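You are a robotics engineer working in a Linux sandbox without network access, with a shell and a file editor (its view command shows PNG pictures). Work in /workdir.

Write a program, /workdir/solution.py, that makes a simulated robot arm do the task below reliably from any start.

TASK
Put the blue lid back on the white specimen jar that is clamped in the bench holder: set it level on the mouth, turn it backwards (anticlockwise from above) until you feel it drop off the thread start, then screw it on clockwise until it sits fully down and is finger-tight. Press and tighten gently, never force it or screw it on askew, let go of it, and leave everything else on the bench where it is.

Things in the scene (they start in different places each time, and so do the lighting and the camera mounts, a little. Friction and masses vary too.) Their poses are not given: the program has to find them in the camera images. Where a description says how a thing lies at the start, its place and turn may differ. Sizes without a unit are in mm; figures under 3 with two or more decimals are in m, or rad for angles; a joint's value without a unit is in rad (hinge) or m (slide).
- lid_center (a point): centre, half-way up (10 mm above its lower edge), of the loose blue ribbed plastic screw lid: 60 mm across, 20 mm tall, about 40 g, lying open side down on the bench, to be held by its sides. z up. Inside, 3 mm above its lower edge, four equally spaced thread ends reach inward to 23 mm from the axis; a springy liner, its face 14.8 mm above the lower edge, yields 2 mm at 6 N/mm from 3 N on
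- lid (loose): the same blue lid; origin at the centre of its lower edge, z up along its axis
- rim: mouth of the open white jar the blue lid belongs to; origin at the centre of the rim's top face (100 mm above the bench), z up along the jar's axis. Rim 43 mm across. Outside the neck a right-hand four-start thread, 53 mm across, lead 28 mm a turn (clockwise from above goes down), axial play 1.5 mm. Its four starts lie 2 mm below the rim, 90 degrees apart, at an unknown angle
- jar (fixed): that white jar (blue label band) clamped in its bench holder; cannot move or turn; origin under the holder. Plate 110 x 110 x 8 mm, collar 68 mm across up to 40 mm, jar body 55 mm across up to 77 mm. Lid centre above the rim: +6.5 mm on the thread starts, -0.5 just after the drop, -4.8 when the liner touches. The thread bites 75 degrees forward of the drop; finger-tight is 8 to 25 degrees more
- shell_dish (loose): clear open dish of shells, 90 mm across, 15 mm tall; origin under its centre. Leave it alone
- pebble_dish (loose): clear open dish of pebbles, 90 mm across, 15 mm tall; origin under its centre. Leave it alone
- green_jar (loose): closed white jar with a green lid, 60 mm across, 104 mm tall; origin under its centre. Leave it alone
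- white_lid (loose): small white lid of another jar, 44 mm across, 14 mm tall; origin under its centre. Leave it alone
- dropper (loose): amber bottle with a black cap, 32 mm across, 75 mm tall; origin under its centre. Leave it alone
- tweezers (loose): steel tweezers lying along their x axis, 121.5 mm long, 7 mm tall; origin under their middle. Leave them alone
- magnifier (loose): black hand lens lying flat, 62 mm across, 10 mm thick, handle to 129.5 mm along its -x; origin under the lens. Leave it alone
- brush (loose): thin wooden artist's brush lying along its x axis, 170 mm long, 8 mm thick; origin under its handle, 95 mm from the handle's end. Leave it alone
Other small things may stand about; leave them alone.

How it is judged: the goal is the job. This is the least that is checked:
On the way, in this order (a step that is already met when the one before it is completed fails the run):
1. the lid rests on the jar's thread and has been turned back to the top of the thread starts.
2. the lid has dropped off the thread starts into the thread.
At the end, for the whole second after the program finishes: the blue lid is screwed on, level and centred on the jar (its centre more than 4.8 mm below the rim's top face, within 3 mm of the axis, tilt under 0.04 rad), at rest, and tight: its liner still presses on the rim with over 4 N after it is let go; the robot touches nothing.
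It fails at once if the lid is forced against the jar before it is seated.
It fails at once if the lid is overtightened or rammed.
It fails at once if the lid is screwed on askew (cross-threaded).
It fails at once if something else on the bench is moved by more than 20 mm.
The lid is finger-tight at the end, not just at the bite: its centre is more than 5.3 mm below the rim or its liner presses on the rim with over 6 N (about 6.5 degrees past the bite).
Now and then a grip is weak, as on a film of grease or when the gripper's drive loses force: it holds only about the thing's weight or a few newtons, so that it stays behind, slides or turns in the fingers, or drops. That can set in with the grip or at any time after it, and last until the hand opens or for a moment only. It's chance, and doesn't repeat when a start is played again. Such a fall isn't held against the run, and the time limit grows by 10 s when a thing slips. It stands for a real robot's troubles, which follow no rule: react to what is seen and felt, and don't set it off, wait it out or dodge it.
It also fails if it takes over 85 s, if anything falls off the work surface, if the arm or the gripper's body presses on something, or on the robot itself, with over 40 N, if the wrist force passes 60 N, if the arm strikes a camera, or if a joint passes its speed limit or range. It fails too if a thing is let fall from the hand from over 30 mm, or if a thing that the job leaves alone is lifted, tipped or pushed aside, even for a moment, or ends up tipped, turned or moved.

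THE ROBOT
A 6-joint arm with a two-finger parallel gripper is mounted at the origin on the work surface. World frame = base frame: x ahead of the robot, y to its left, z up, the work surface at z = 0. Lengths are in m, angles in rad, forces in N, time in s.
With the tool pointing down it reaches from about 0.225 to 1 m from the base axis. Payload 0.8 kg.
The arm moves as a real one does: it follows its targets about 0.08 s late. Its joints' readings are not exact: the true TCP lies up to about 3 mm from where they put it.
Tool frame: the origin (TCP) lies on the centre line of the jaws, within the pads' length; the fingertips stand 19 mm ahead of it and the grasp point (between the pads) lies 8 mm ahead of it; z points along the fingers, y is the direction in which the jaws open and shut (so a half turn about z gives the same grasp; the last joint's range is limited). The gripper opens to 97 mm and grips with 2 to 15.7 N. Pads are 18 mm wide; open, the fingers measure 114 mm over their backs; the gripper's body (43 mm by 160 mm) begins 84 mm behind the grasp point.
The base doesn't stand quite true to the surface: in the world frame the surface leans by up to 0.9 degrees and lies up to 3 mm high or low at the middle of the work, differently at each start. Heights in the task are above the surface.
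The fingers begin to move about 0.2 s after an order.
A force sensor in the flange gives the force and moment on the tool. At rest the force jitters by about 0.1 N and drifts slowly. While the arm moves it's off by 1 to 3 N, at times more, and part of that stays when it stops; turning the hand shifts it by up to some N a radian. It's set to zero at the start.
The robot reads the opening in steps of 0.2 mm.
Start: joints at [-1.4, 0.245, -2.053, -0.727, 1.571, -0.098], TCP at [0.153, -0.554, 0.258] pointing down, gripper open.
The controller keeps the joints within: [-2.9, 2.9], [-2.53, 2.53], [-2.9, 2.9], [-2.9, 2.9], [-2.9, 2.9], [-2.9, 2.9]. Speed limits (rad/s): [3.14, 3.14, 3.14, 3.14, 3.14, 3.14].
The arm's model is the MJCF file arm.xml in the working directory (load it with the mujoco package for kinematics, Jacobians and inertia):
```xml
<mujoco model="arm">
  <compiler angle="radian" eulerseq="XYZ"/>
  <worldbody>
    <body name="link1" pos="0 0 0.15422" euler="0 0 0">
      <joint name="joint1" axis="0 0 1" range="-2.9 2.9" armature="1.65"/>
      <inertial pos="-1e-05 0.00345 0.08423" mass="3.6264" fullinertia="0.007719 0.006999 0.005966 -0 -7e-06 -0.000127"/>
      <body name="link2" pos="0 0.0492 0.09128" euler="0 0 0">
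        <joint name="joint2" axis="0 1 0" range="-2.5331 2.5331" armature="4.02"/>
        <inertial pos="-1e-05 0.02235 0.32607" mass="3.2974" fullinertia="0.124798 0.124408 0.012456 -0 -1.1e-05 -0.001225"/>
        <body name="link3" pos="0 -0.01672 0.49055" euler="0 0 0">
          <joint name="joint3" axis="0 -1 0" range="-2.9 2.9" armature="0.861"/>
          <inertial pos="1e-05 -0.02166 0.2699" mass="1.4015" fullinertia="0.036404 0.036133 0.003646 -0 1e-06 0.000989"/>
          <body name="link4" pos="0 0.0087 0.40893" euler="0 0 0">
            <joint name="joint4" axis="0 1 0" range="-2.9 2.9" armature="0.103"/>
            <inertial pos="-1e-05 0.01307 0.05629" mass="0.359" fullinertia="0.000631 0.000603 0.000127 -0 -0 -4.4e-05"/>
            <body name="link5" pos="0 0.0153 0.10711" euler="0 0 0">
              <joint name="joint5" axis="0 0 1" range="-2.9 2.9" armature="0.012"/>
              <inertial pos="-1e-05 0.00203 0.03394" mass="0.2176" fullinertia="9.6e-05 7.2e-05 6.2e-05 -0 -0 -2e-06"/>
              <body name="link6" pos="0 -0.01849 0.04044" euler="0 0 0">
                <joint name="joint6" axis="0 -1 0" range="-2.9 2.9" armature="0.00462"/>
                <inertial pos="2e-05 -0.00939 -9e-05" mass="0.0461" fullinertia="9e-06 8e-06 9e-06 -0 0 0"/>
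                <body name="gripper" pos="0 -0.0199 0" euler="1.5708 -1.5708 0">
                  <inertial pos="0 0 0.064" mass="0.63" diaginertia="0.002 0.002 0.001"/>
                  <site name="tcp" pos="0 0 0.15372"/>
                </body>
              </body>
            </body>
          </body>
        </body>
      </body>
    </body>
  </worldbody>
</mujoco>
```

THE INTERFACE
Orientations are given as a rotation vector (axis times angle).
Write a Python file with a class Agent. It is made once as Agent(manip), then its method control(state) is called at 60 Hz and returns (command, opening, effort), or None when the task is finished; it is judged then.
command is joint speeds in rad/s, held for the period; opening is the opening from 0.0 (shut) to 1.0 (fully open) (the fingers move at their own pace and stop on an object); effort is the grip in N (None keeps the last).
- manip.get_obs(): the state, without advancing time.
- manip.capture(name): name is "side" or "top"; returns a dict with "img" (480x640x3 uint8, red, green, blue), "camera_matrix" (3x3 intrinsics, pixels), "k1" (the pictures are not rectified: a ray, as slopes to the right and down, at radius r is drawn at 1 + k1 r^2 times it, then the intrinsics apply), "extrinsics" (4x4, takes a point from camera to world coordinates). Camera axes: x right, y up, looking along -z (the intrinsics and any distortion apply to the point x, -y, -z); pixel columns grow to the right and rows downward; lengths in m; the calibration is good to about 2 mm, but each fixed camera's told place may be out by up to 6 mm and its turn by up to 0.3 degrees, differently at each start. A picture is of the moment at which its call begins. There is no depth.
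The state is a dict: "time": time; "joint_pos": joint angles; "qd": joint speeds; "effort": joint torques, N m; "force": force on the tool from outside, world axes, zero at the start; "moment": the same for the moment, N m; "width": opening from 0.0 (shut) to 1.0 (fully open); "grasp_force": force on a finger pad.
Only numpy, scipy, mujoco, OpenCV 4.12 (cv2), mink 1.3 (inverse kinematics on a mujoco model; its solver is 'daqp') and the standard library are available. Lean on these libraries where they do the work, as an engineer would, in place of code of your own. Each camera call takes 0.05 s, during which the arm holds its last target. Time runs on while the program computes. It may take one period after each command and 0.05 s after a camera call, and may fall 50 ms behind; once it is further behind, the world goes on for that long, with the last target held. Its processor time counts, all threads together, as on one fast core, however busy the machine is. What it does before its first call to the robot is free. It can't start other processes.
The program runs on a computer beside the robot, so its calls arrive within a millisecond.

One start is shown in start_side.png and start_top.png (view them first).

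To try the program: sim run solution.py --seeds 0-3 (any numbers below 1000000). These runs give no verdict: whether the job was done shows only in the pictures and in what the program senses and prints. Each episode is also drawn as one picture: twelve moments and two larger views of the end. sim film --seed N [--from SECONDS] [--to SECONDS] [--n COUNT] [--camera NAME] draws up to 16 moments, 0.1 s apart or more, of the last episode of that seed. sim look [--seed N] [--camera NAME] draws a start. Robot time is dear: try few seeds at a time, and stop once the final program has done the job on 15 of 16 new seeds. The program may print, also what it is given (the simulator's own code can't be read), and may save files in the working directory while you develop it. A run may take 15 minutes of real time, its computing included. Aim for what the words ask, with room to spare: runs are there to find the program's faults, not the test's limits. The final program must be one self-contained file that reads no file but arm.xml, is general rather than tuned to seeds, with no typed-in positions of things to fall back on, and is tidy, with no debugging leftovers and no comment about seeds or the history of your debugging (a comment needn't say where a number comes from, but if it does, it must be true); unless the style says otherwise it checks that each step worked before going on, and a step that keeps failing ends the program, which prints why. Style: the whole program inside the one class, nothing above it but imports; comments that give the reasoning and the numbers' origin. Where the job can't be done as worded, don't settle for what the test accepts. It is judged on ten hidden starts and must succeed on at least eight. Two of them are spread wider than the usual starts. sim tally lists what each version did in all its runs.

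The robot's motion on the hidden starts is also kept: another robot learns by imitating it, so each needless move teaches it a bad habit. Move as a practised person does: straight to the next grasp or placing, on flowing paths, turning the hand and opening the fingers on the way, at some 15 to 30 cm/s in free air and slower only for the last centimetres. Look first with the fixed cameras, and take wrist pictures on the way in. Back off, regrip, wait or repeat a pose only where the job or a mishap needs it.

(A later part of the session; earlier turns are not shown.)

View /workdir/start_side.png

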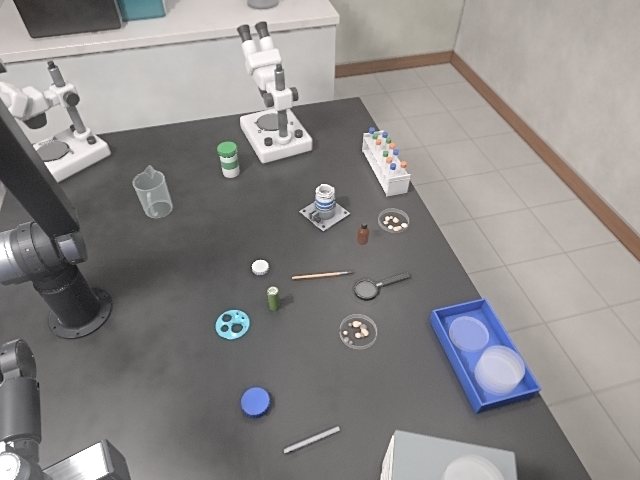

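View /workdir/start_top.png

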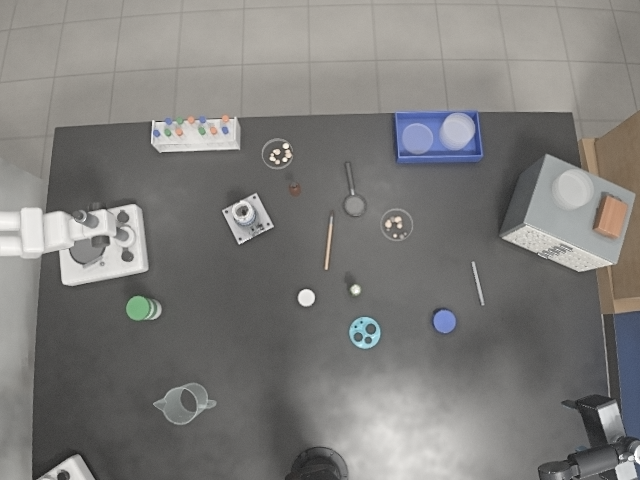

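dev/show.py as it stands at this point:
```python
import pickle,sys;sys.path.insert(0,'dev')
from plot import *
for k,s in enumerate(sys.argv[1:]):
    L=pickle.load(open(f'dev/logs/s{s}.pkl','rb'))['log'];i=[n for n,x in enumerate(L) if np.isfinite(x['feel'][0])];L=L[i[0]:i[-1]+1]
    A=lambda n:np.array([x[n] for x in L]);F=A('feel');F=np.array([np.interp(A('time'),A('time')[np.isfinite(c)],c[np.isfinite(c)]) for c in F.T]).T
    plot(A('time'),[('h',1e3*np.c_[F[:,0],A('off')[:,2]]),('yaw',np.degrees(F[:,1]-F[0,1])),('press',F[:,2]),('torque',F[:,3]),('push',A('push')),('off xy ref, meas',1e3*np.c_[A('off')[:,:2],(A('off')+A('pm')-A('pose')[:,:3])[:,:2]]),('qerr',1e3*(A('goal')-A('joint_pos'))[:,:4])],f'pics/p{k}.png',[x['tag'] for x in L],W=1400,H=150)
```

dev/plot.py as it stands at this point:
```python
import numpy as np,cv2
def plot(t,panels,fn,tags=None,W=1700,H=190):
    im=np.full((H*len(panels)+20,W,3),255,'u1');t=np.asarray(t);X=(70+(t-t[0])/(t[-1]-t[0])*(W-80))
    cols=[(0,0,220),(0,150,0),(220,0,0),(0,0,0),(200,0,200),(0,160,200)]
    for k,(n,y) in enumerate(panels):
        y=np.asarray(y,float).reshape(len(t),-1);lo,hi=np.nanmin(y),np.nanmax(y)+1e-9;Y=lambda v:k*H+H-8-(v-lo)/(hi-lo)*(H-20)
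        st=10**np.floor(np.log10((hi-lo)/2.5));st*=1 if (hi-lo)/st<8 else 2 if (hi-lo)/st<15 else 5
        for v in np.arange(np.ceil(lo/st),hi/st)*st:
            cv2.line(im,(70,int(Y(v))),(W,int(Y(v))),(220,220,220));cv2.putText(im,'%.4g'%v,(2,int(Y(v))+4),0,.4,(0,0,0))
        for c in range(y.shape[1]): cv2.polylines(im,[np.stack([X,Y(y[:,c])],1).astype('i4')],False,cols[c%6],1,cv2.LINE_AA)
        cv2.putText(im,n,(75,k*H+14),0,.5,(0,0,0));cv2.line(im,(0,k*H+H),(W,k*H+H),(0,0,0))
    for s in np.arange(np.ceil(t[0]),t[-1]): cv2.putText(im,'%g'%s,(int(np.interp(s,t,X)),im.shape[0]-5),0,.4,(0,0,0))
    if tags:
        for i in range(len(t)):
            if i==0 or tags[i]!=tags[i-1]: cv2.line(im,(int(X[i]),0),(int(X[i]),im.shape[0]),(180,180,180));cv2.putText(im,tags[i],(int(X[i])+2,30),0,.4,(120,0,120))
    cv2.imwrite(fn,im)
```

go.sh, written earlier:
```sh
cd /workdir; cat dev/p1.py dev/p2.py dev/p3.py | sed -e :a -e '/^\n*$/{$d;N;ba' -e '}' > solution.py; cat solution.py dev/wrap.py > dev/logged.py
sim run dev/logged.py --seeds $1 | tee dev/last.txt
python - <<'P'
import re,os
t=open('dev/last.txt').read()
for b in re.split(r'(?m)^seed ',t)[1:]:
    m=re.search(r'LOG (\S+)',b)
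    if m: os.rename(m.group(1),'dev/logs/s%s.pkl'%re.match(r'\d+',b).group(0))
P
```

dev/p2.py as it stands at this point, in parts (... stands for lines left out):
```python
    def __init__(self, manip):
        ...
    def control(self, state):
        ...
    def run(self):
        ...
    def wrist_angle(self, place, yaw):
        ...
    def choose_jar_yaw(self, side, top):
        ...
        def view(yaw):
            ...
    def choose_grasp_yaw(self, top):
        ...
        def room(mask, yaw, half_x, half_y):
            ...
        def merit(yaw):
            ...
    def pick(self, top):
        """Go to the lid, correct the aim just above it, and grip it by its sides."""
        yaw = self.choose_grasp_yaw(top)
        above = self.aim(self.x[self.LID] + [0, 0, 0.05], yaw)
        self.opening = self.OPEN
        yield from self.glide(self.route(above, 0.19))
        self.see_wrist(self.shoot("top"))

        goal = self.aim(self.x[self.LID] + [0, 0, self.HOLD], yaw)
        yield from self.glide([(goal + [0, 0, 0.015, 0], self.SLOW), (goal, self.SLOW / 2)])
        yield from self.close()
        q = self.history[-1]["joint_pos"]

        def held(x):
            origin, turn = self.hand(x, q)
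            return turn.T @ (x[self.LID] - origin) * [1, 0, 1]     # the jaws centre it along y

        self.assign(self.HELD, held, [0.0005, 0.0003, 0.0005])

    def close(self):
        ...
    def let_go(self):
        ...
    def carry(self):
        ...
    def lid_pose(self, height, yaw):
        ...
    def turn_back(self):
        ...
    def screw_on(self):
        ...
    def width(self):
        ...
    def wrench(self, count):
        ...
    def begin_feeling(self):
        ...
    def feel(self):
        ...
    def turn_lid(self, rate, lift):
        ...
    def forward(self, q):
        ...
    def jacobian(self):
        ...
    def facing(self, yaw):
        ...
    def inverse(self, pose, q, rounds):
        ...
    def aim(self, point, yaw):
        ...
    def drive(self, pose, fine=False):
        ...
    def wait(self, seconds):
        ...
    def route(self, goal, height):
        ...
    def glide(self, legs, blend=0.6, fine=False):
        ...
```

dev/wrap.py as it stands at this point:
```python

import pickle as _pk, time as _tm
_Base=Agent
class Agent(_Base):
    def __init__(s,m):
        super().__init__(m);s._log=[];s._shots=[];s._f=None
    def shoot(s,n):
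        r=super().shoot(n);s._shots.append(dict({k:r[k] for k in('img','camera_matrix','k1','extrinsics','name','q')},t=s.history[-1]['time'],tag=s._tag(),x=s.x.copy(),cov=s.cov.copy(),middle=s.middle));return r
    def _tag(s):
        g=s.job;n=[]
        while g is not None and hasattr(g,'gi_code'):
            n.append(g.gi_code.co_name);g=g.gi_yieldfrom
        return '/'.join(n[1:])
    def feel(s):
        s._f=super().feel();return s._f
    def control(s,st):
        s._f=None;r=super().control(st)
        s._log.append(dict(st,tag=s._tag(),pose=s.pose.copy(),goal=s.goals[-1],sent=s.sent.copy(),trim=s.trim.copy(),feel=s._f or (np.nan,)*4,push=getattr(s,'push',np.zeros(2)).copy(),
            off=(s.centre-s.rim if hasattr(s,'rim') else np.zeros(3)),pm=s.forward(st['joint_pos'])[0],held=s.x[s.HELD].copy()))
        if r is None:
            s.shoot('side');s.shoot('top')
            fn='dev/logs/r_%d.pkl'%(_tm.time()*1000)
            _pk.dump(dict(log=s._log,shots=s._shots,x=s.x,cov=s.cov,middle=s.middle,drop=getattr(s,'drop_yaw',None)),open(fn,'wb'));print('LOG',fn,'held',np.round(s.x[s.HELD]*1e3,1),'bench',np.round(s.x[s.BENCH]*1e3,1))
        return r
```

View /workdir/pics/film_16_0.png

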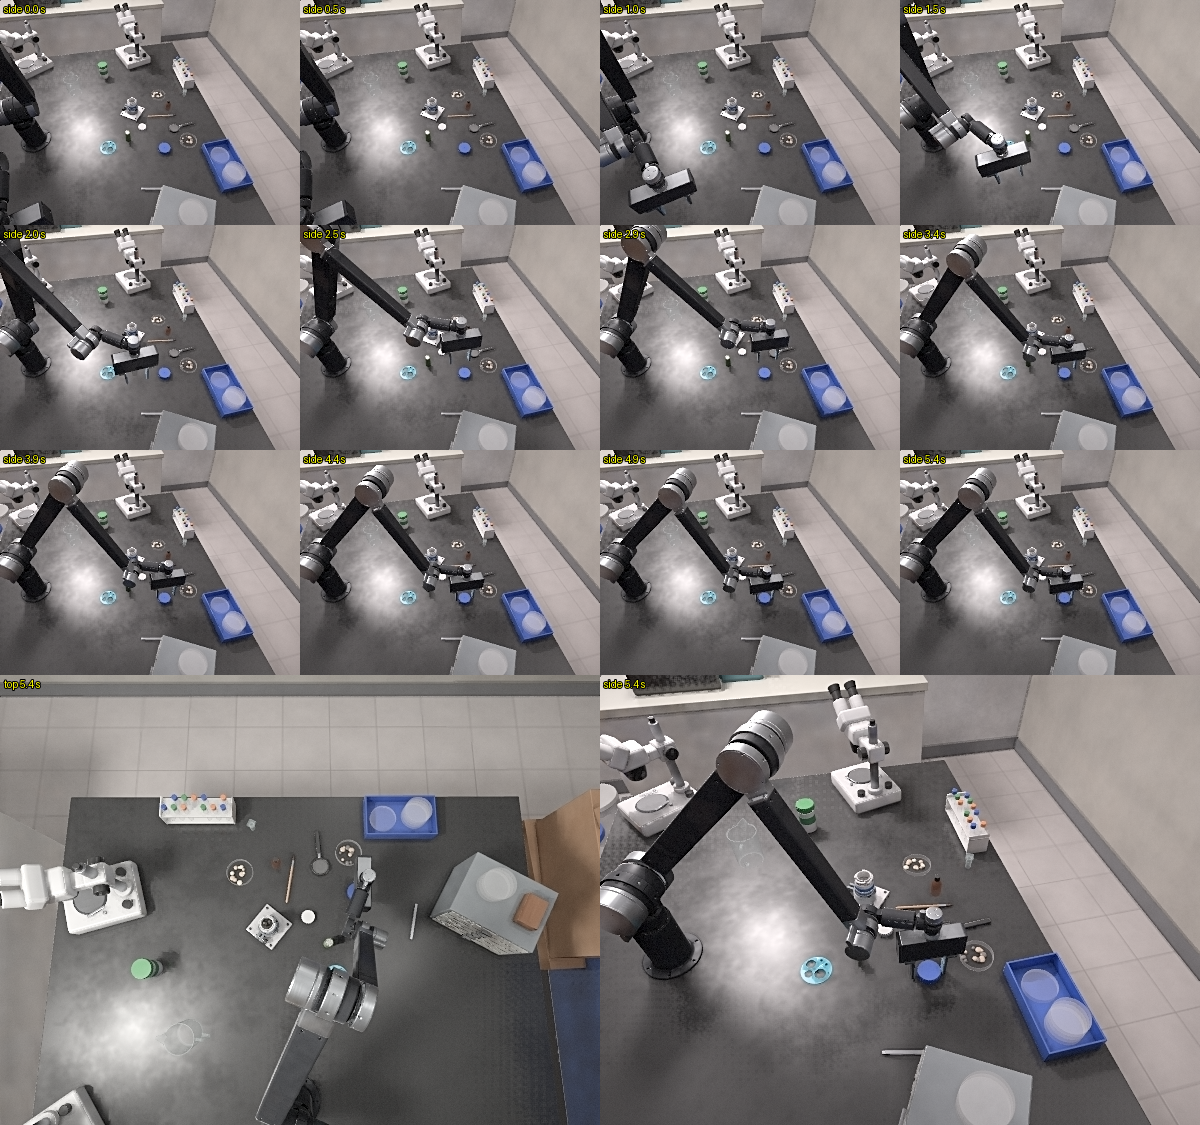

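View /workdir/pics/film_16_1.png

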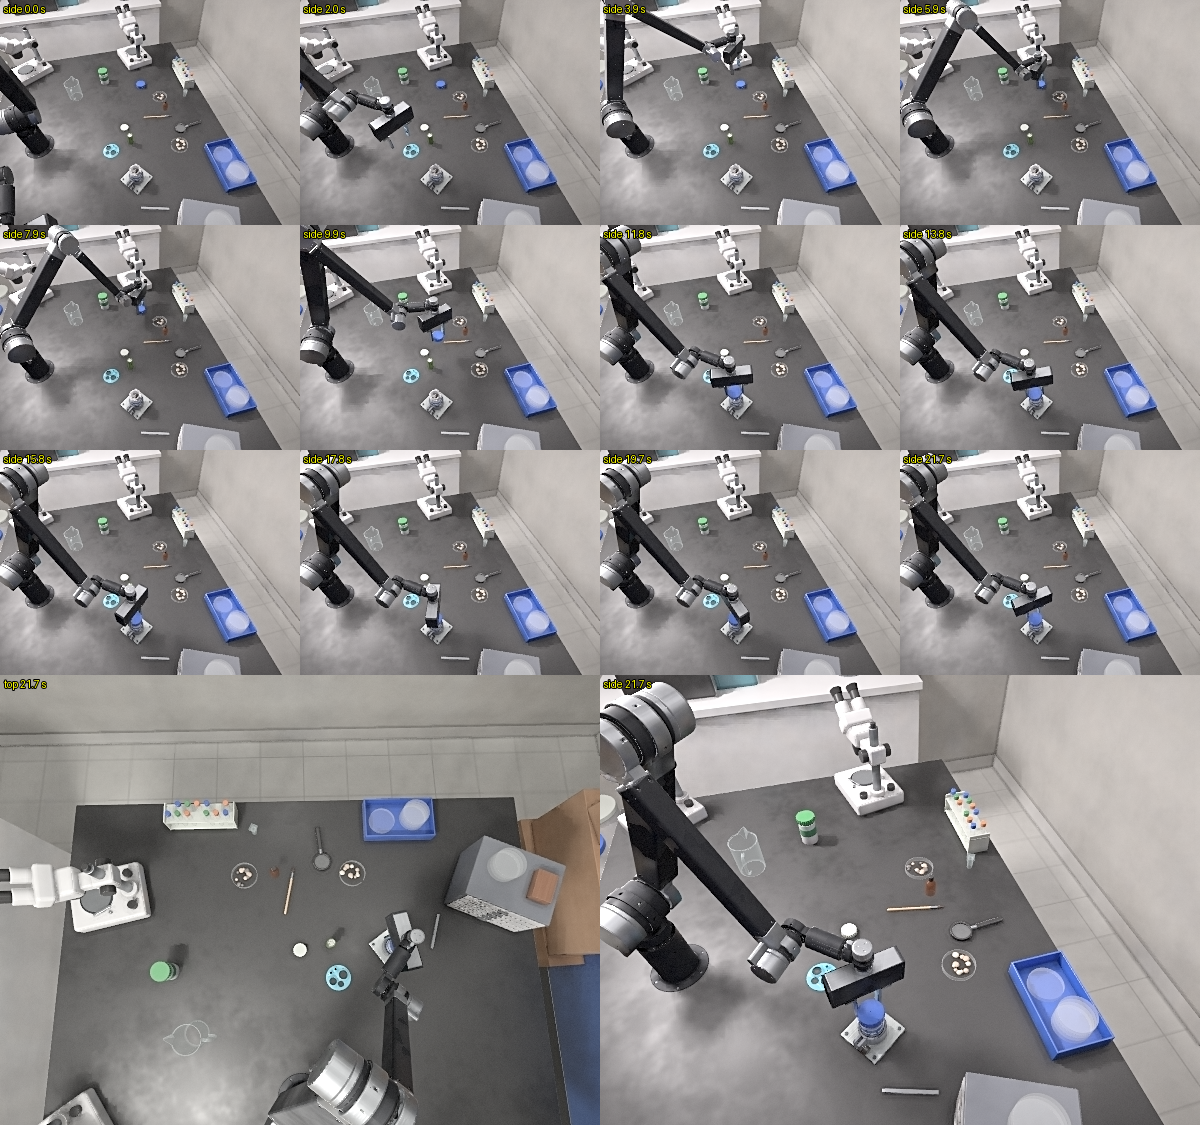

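```bash
cd /workdir; python - <<'E'
p=open('dev/p2.py').read()
p=p.replace("""        yield from self.glide([(goal + [0, 0, 0.015, 0], self.SLOW), (goal, self.SLOW / 2)])
""","""        free = self.wrench(4)[2]
        for command in self.glide([(goal + [0, 0, 0.008, 0], self.SLOW), (goal, 0.02)], 0.4):
            yield command
            if self.wrench(2)[2] - free > 4:
                touch = self.forward(self.history[-1]["joint_pos"])[0][2]
                self.pose[2] = touch
                yield from self.glide([(self.pose + [0, 0, 0.003, 0], 0.03)], 0.15, fine=True)
                break
""")
open('dev/p2.py','w').write(p)
w=open('dev/wrap.py').read().replace("        if r is None:","        if abs(st['force'][2])>30 or np.linalg.norm(st['moment'][:2])>3: r=None;print('ABORT',s._tag(),st['force'],st['moment'])\n        if r is None:")
open('dev/wrap.py','w').write(w)
E
bash dev/go.sh 0-1; python dev/show.py 0 1
```

```text
seed 0: ran (21.38 s)
  peaks (forces smoothed over 0.04 s; joint_speed as a share of its limit): {'wrist_N': 15.84, 'joint_speed': 0.25}
  printed:
    Stopped: no drop.
    LOG dev/logs/r_1799216376085.pkl held [ 1.3 -0.1 12.2] bench [0.7 4.4 5.3]
seed 1: ran (22.52 s)
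  peaks (forces smoothed over 0.04 s; joint_speed as a share of its limit): {'wrist_N': 13.71, 'joint_speed': 0.25}
  printed:
    Stopped: no drop.
    LOG dev/logs/r_1799216392406.pkl held [ 0.7 -0.1 13.7] bench [-0.5 -4.1 -3. ]
seed 0 drawn, picture: /workdir/pics/film_18_0.png
seed 1 drawn, picture: /workdir/pics/film_18_1.png
2 run
```

View /workdir/pics/p0.png

View /workdir/pics/p1.png

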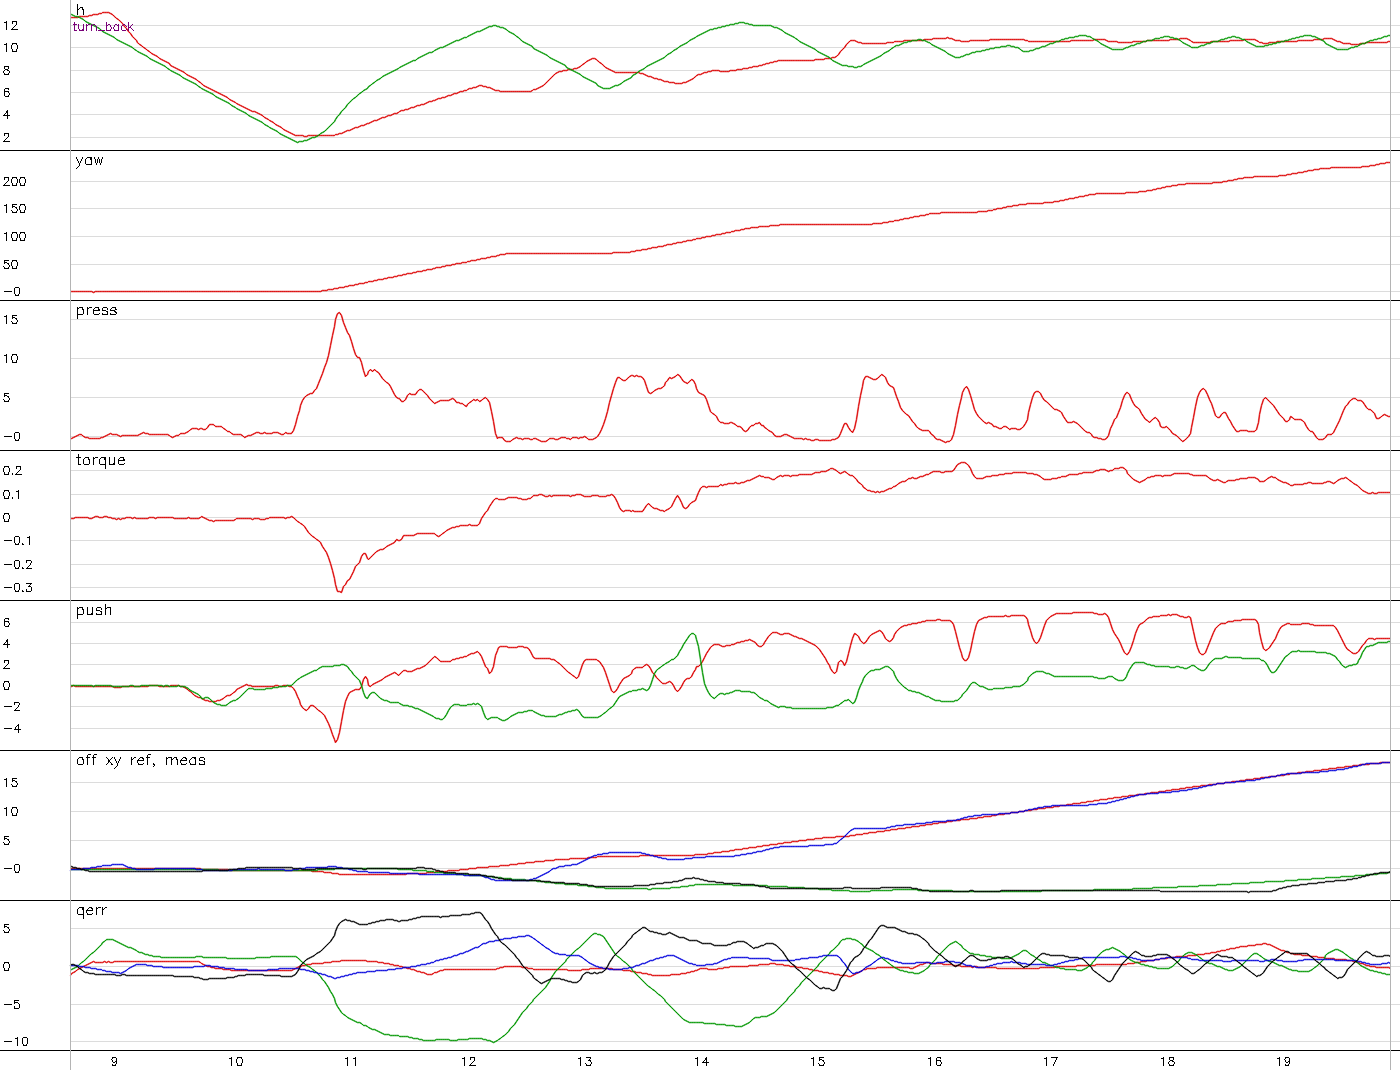

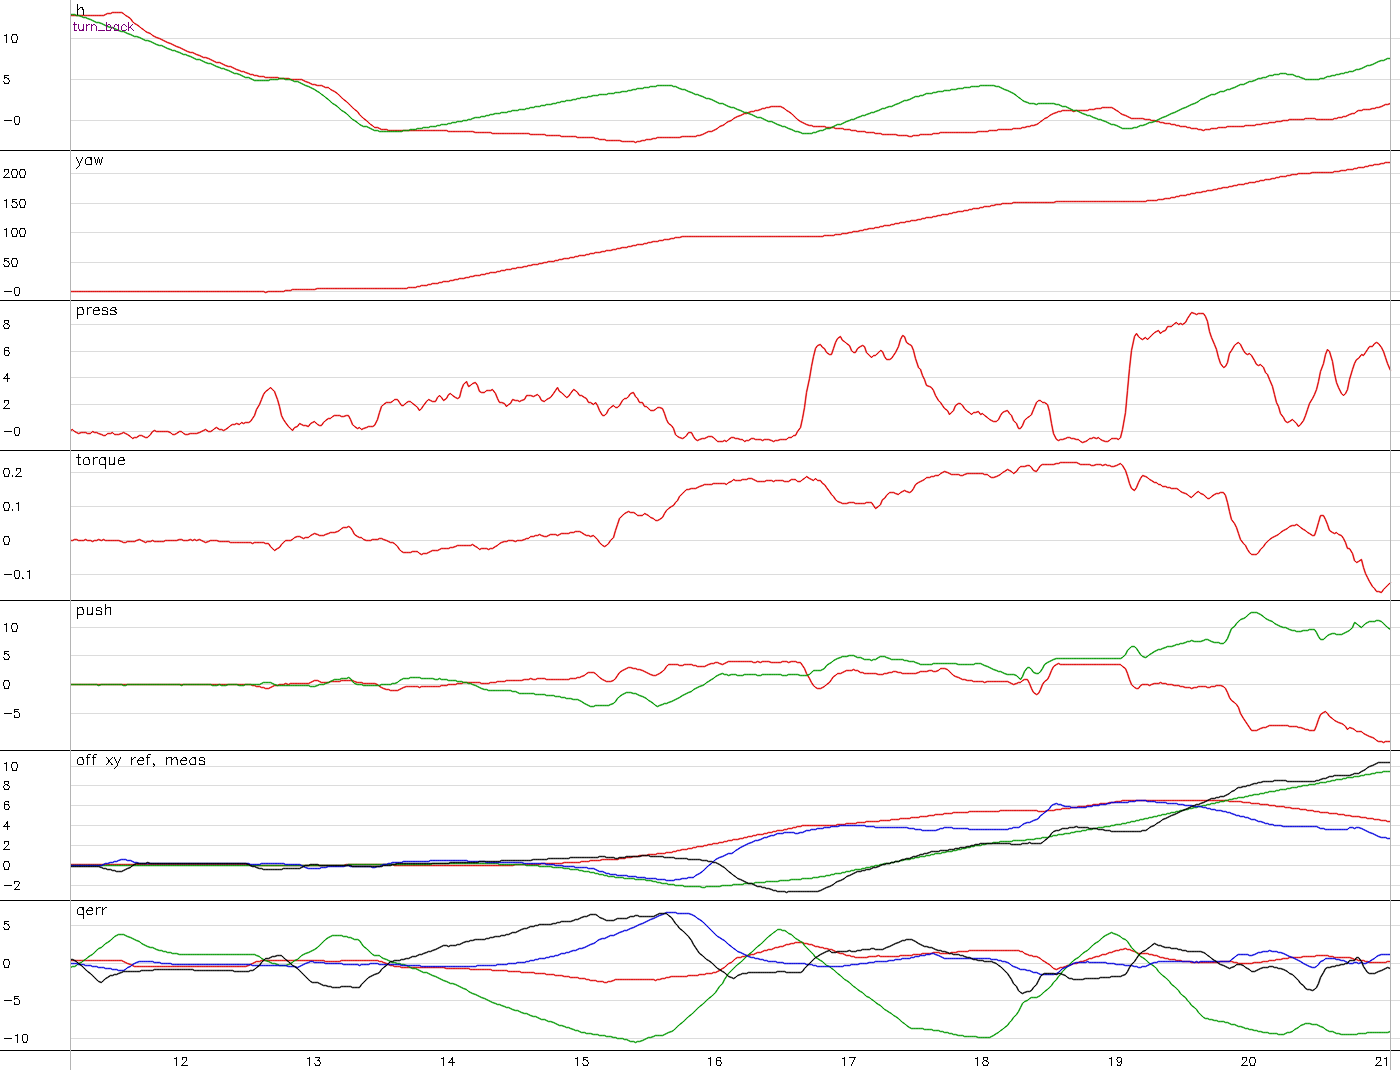

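```bash
cd /workdir; cat > dev/show2.py <<'E'
import pickle,sys,mujoco;sys.path.insert(0,'dev')
from plot import *
M=mujoco.MjModel.from_xml_path('arm.xml');D=mujoco.MjData(M)
for k,s in enumerate(sys.argv[1:]):
    s,t0,t1=s.split(':');L=pickle.load(open(f'dev/logs/s{s}.pkl','rb'))['log'];L=[x for x in L if float(t0)<x['time']<float(t1)]
    A=lambda n:np.array([x[n] for x in L]);G=[]
    for a in A('joint_pos'): D.qpos[:]=a;mujoco.mj_forward(M,D);G.append(D.qfrc_bias.copy())
    r=A('effort')-G;P=[];q0=A('joint_pos')[0]
    for j in(1,2,3): P+=[('q%d goal meas sent'%(j+1),1e3*(np.c_[A('goal')[:,j],A('joint_pos')[:,j],A('sent')[:,j]]-q0[j])),('r',r[:,j])]
    plot(A('time'),P+[('F',A('force')),('M',A('moment')),('w,gf',np.c_[A('width')*97-50,A('grasp_force')])],f'pics/p{k}.png',[x['tag'] for x in L],W=1400,H=140)
E
python dev/show2.py 0:8:14 1:11:18
python - <<'E'
import pickle,numpy as np
np.set_printoptions(precision=3,suppress=True,linewidth=150)
for s in(0,1):
    L=pickle.load(open(f'dev/logs/s{s}.pkl','rb'))['log']
    for a,b in zip(L,L[1:]):
        if a['tag']!=b['tag']:print(round(a['time'],2),a['tag'],a['pose'],a['force'],a['moment'],a['trim']*1e3)
E
```

View /workdir/pics/p0.png

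View /workdir/pics/p1.png

```text
3.53 pick/glide [ 0.649 -0.204  0.059 -1.605] [ 2.981 -0.521  0.181] [-0.028 -0.091 -0.004] [ 0.696 -0.058 -0.134 -0.091 -0.073  0.279]
4.65 pick [ 0.646 -0.202  0.02  -1.605] [ 2.675 -0.46   3.075] [ 0.037  0.123 -0.   ] [ 0.009 -0.032 -0.416  0.147  0.159  0.052]
4.9 pick/glide [ 0.646 -0.202  0.024 -1.605] [ 7.349 -2.828  4.879] [-0.382 -0.73   0.064] [-0.16   0.003 -0.188  0.169  0.198 -0.326]
5.15 pick/close/wait [ 0.646 -0.202  0.024 -1.605] [-6.568 -0.964  9.647] [ 0.087  1.947 -0.02 ] [-0.319  0.003 -0.16   0.178  0.248 -0.671]
5.32 pick/close [ 0.646 -0.202  0.024 -1.605] [ 3.257 -1.166 -0.535] [-0.041 -0.121 -0.001] [-0.43   0.003 -0.056  0.178  0.12  -0.921]
7.68 carry/glide [ 0.532  0.091  0.137 -1.238] [-0.831  0.358 -0.057] [0.009 0.018 0.009] [-0.872  0.008 -0.298  0.093 -1.435 -0.213]
7.78 carry/wait [ 0.532  0.091  0.137 -1.238] [-0.386  0.634 -0.427] [0.016 0.018 0.001] [-0.872  0.178 -0.452  0.115 -1.237 -0.1  ]
8.63 turn_back/glide [ 0.531  0.089  0.125 -1.238] [-0.689  0.028 -0.454] [0.008 0.03  0.008] [-0.75   0.425 -0.664  0.195 -0.44  -0.433]
19.97 turn_back [0.551 0.087 0.123 2.914] [  5.607 -18.54    2.569] [-0.478 -0.115  0.111] [ 0.219  2.293 -0.95   2.098  0.604 -0.18 ]
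4.93 pick/glide [ 0.625  0.329  0.057 -0.616] [2.768 4.255 0.505] [ 0.017 -0.026  0.08 ] [ 0.177  0.004 -0.414 -0.052  0.578  0.437]
6.03 pick [ 0.627  0.327  0.019 -0.616] [2.651 3.989 0.87 ] [ 0.021 -0.015  0.085] [-0.088  0.053 -0.71   0.164 -0.041 -0.34 ]
6.28 pick/glide [ 0.627  0.327  0.022 -0.616] [3.434 5.068 2.491] [ 0.034 -0.089  0.092] [-0.088  0.111 -0.71   0.148 -0.178 -0.389]
6.53 pick/close/wait [ 0.627  0.327  0.022 -0.616] [-3.562  0.84   5.439] [-0.811  1.203 -0.024] [-0.088  0.111 -0.384 -0.221 -0.382 -0.398]
6.7 pick/close [ 0.627  0.327  0.022 -0.616] [ 2.435  4.223 -0.164] [ 0.012 -0.014  0.079] [-0.245  0.111 -0.082 -0.221 -0.431 -0.265]
10.3 carry/glide [ 0.463 -0.308  0.136 -1.696] [-2.305 -1.231 -0.108] [-0.002  0.013 -0.029] [ 0.113  0.058 -0.145 -0.395 -0.075 -0.116]
10.4 carry/wait [ 0.463 -0.308  0.136 -1.696] [-2.405 -0.871  0.035] [-0.012  0.013 -0.032] [ 0.111  0.224 -0.145 -0.28  -0.043 -0.11 ]
11.22 turn_back/glide [ 0.463 -0.308  0.126 -1.696] [-2.31  -0.996  0.251] [-0.003  0.016 -0.028] [ 0.296  0.438 -0.598 -0.043 -0.096  0.173]
21.1 turn_back [ 0.468 -0.3    0.12   2.194] [-18.408  14.504   4.687] [ 0.725  1.782 -0.153] [1.659 0.809 0.917 0.241 2.662 0.464]
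```

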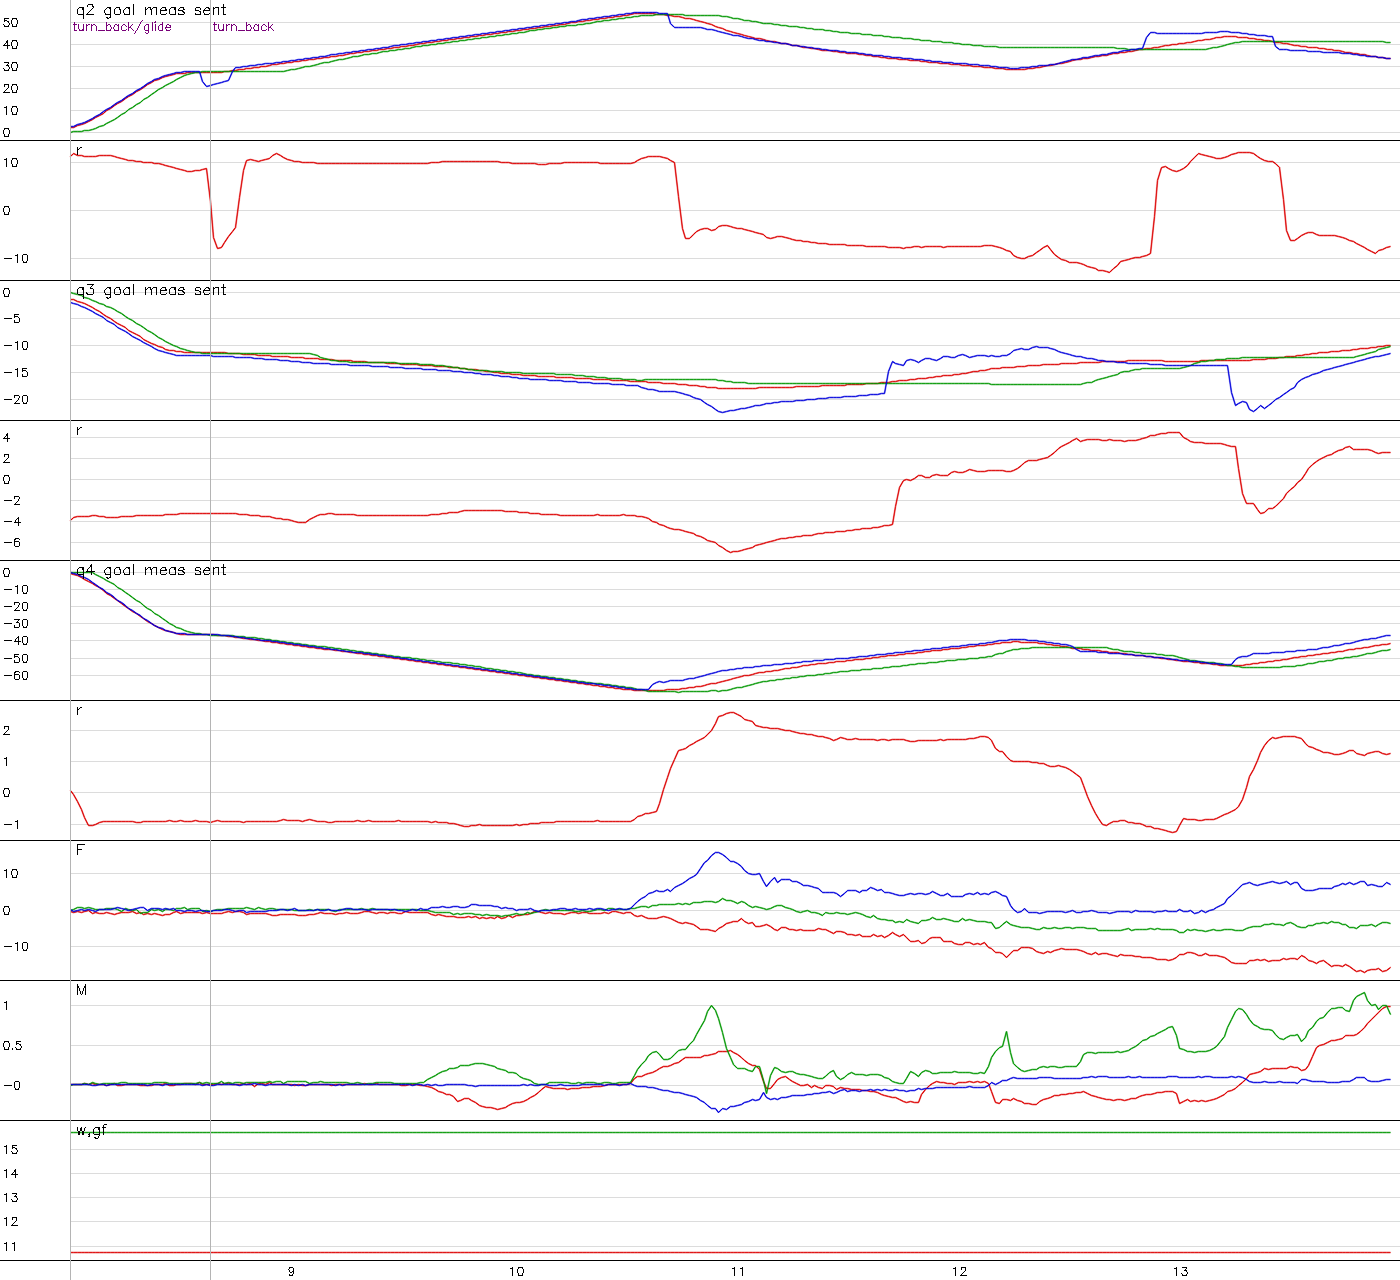

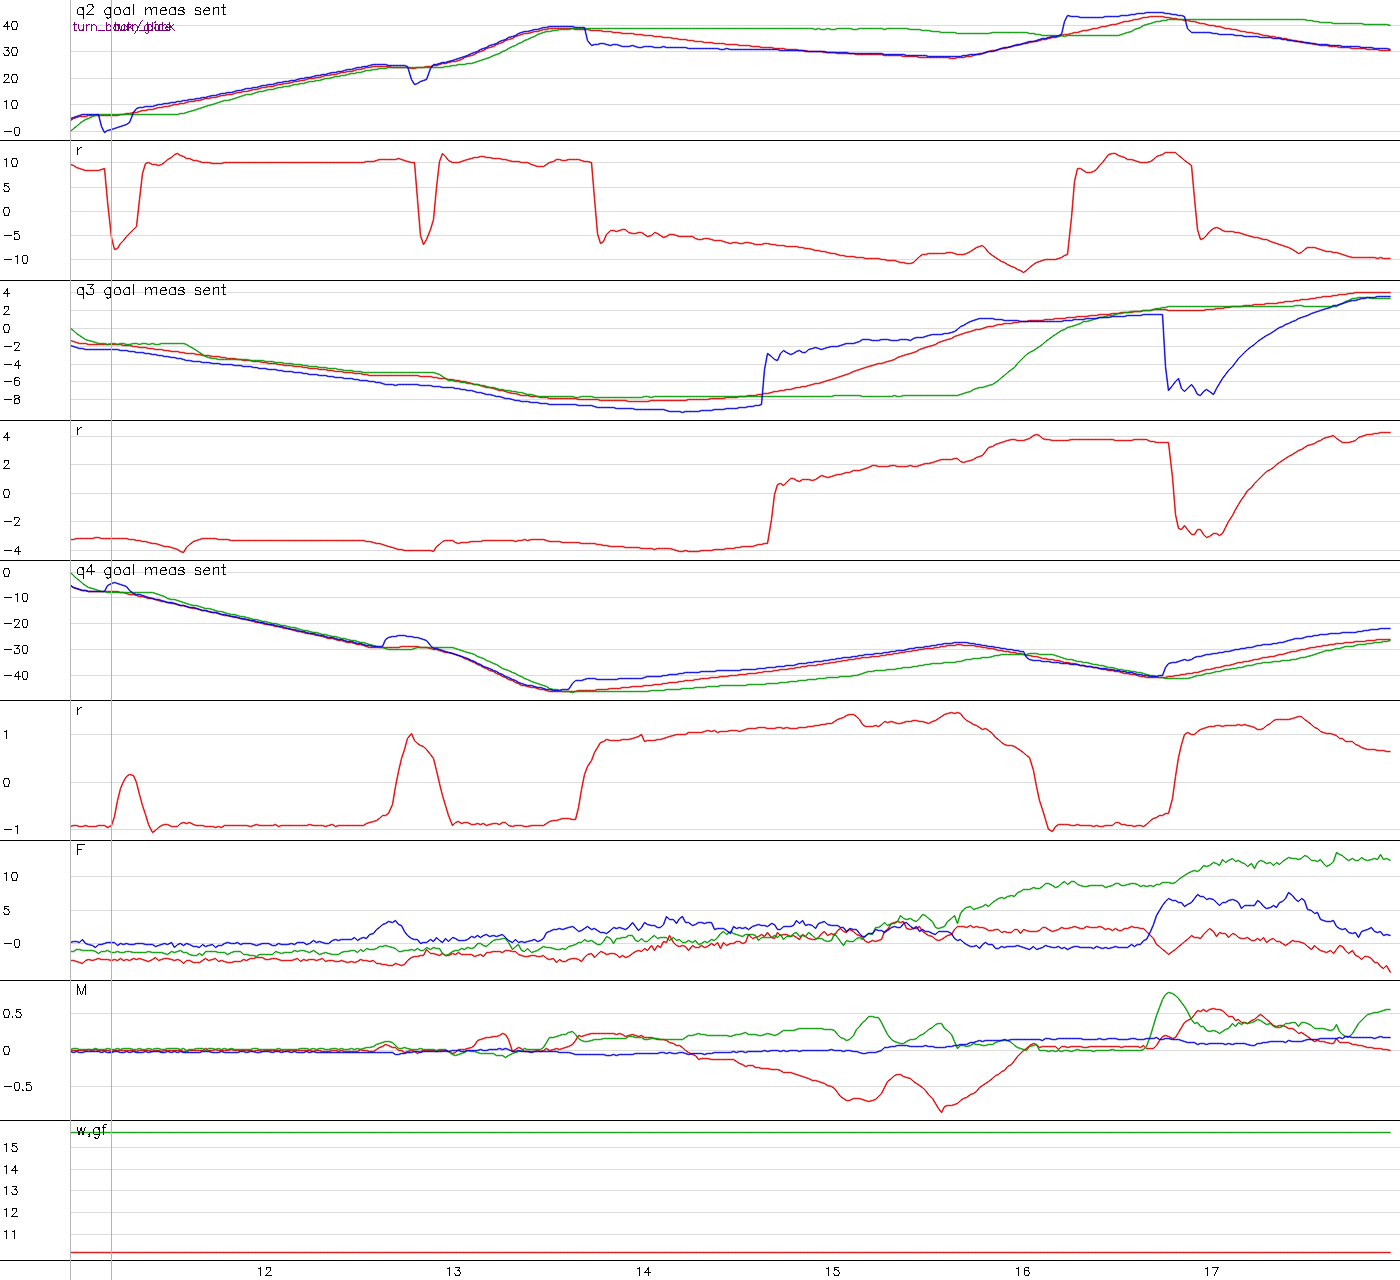

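```bash
cd /workdir; cat > dev/id.py <<'E'
import pickle,sys,mujoco;sys.path.insert(0,'dev')
from plot import *
np.set_printoptions(precision=1,suppress=True,linewidth=170)
M=mujoco.MjModel.from_xml_path('arm.xml');D=mujoco.MjData(M)
dat=[]
for s in(0,1):
    L=pickle.load(open(f'dev/logs/s{s}.pkl','rb'))['log'];L=[x for x in L if x['tag'].startswith('turn_back')];A=lambda n:np.array([x[n] for x in L]);G=[]
    for a in A('joint_pos'): D.qpos[:]=a;mujoco.mj_forward(M,D);G.append(D.qfrc_bias.copy())
    dat.append((A('time'),A('sent'),A('joint_pos'),A('effort')-G,A('qd'),A('force'),A('feel')))
for k,(t,u,q,r,qd,F,fe) in enumerate(dat):
  P=[]
  for j in range(4):
    d=lambda a:np.r_[0,np.diff(a)];sh=lambda a,n:np.roll(a,n)
    X=np.c_[np.array([sh(d(u[:,j]),n) for n in range(1,9)]).T,np.array([sh(d(q[:,j]),n) for n in range(-1,3)]).T]
    e=(sh(u[:,j],3)-q[:,j])/60;y=d(r[:,j]);m=np.arange(len(t));m=(m>10)&(m<len(t)-3)
    fast=abs(qd[:,5])>.5
    Z=np.c_[X,e*fast,e*~fast,fast/60,~fast/60];w=m*1.
    for _ in range(20): c=np.linalg.lstsq(Z*w[:,None],y*w,rcond=None)[0];res=y-Z@c;w=m/np.sqrt(1+(res/.03)**2)
    print(k,j,c[:8],round(c[:8].sum()),c[8:12],round(c[8:12].sum()),c[12:],round(np.std(res[m]),3))
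    I=np.cumsum((y-X@c[:12])*m);P.append(('I%d'%j,np.c_[I]));
    if j==1:P.append(('e1',e*6e4*m))
  plot(t,P+[('qd6',qd[:,5]),('Fz',F[:,2])],f'pics/p{k}.png',W=1400,H=140)
E
python dev/id.py
```

View /workdir/pics/p1.png

```text
0 0 [  -3.4 1096.3  500.2   22.5 -125.2 -165.9  -97.5 -101.5] 1126 [-1808.9 -1570.2  1021.3  1260. ] -1098 [-110.9 4389.8   -0.2    0.5] 0.085
0 1 [   1.9 1525.8  843.7  107.7  -57.5 -110.3 -109.7  -93. ] 2109 [-2189.3 -2475.1  -313.3  2922.5] -2055 [ -33.9 6322.     0.5   -9.1] 0.218
0 2 [  4.7 412.1 230.7 101.9   2.7   4.5 -30.6 -55.2] 671 [-860.5 -977.7  675.1  449.9] -713 [ -40.  2117.8    0.3    1.8] 0.06
0 3 [-6.6 90.  89.8 54.1 39.9 27.9  8.1  7.3] 311 [ -48.9 -635.8  398.3  -53.3] -340 [ 21.  631.5   0.4  -0.9] 0.025
1 0 [  19.9 1005.9  553.1    6.4  -95.5 -148.3 -102.9 -175. ] 1064 [-2768.6  -586.6   912.9  1330.1] -1112 [  42.9 4513.5    0.2   -0.3] 0.108
1 1 [  -1.7 1529.   740.5  112.   -93.3 -141.9 -125.7 -141.3] 1878 [-3800.7 -1415.4  1766.9  1422.1] -2027 [ 213.3 7873.8    1.    -7.1] 0.267
1 2 [  1.5 410.1 228.8  63.7  12.1 -11.8 -13.5 -12.6] 678 [-1004.2  -531.8   499.6   345.5] -691 [ -29.4 2631.1    0.3    2.1] 0.07
1 3 [-1.1 91.3 85.5 54.7 31.9 24.9 15.7  8.6] 312 [ -61.1 -589.9  326.2   -7.3] -332 [ 50.9 784.3  -0.1  -0.6] 0.031
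```

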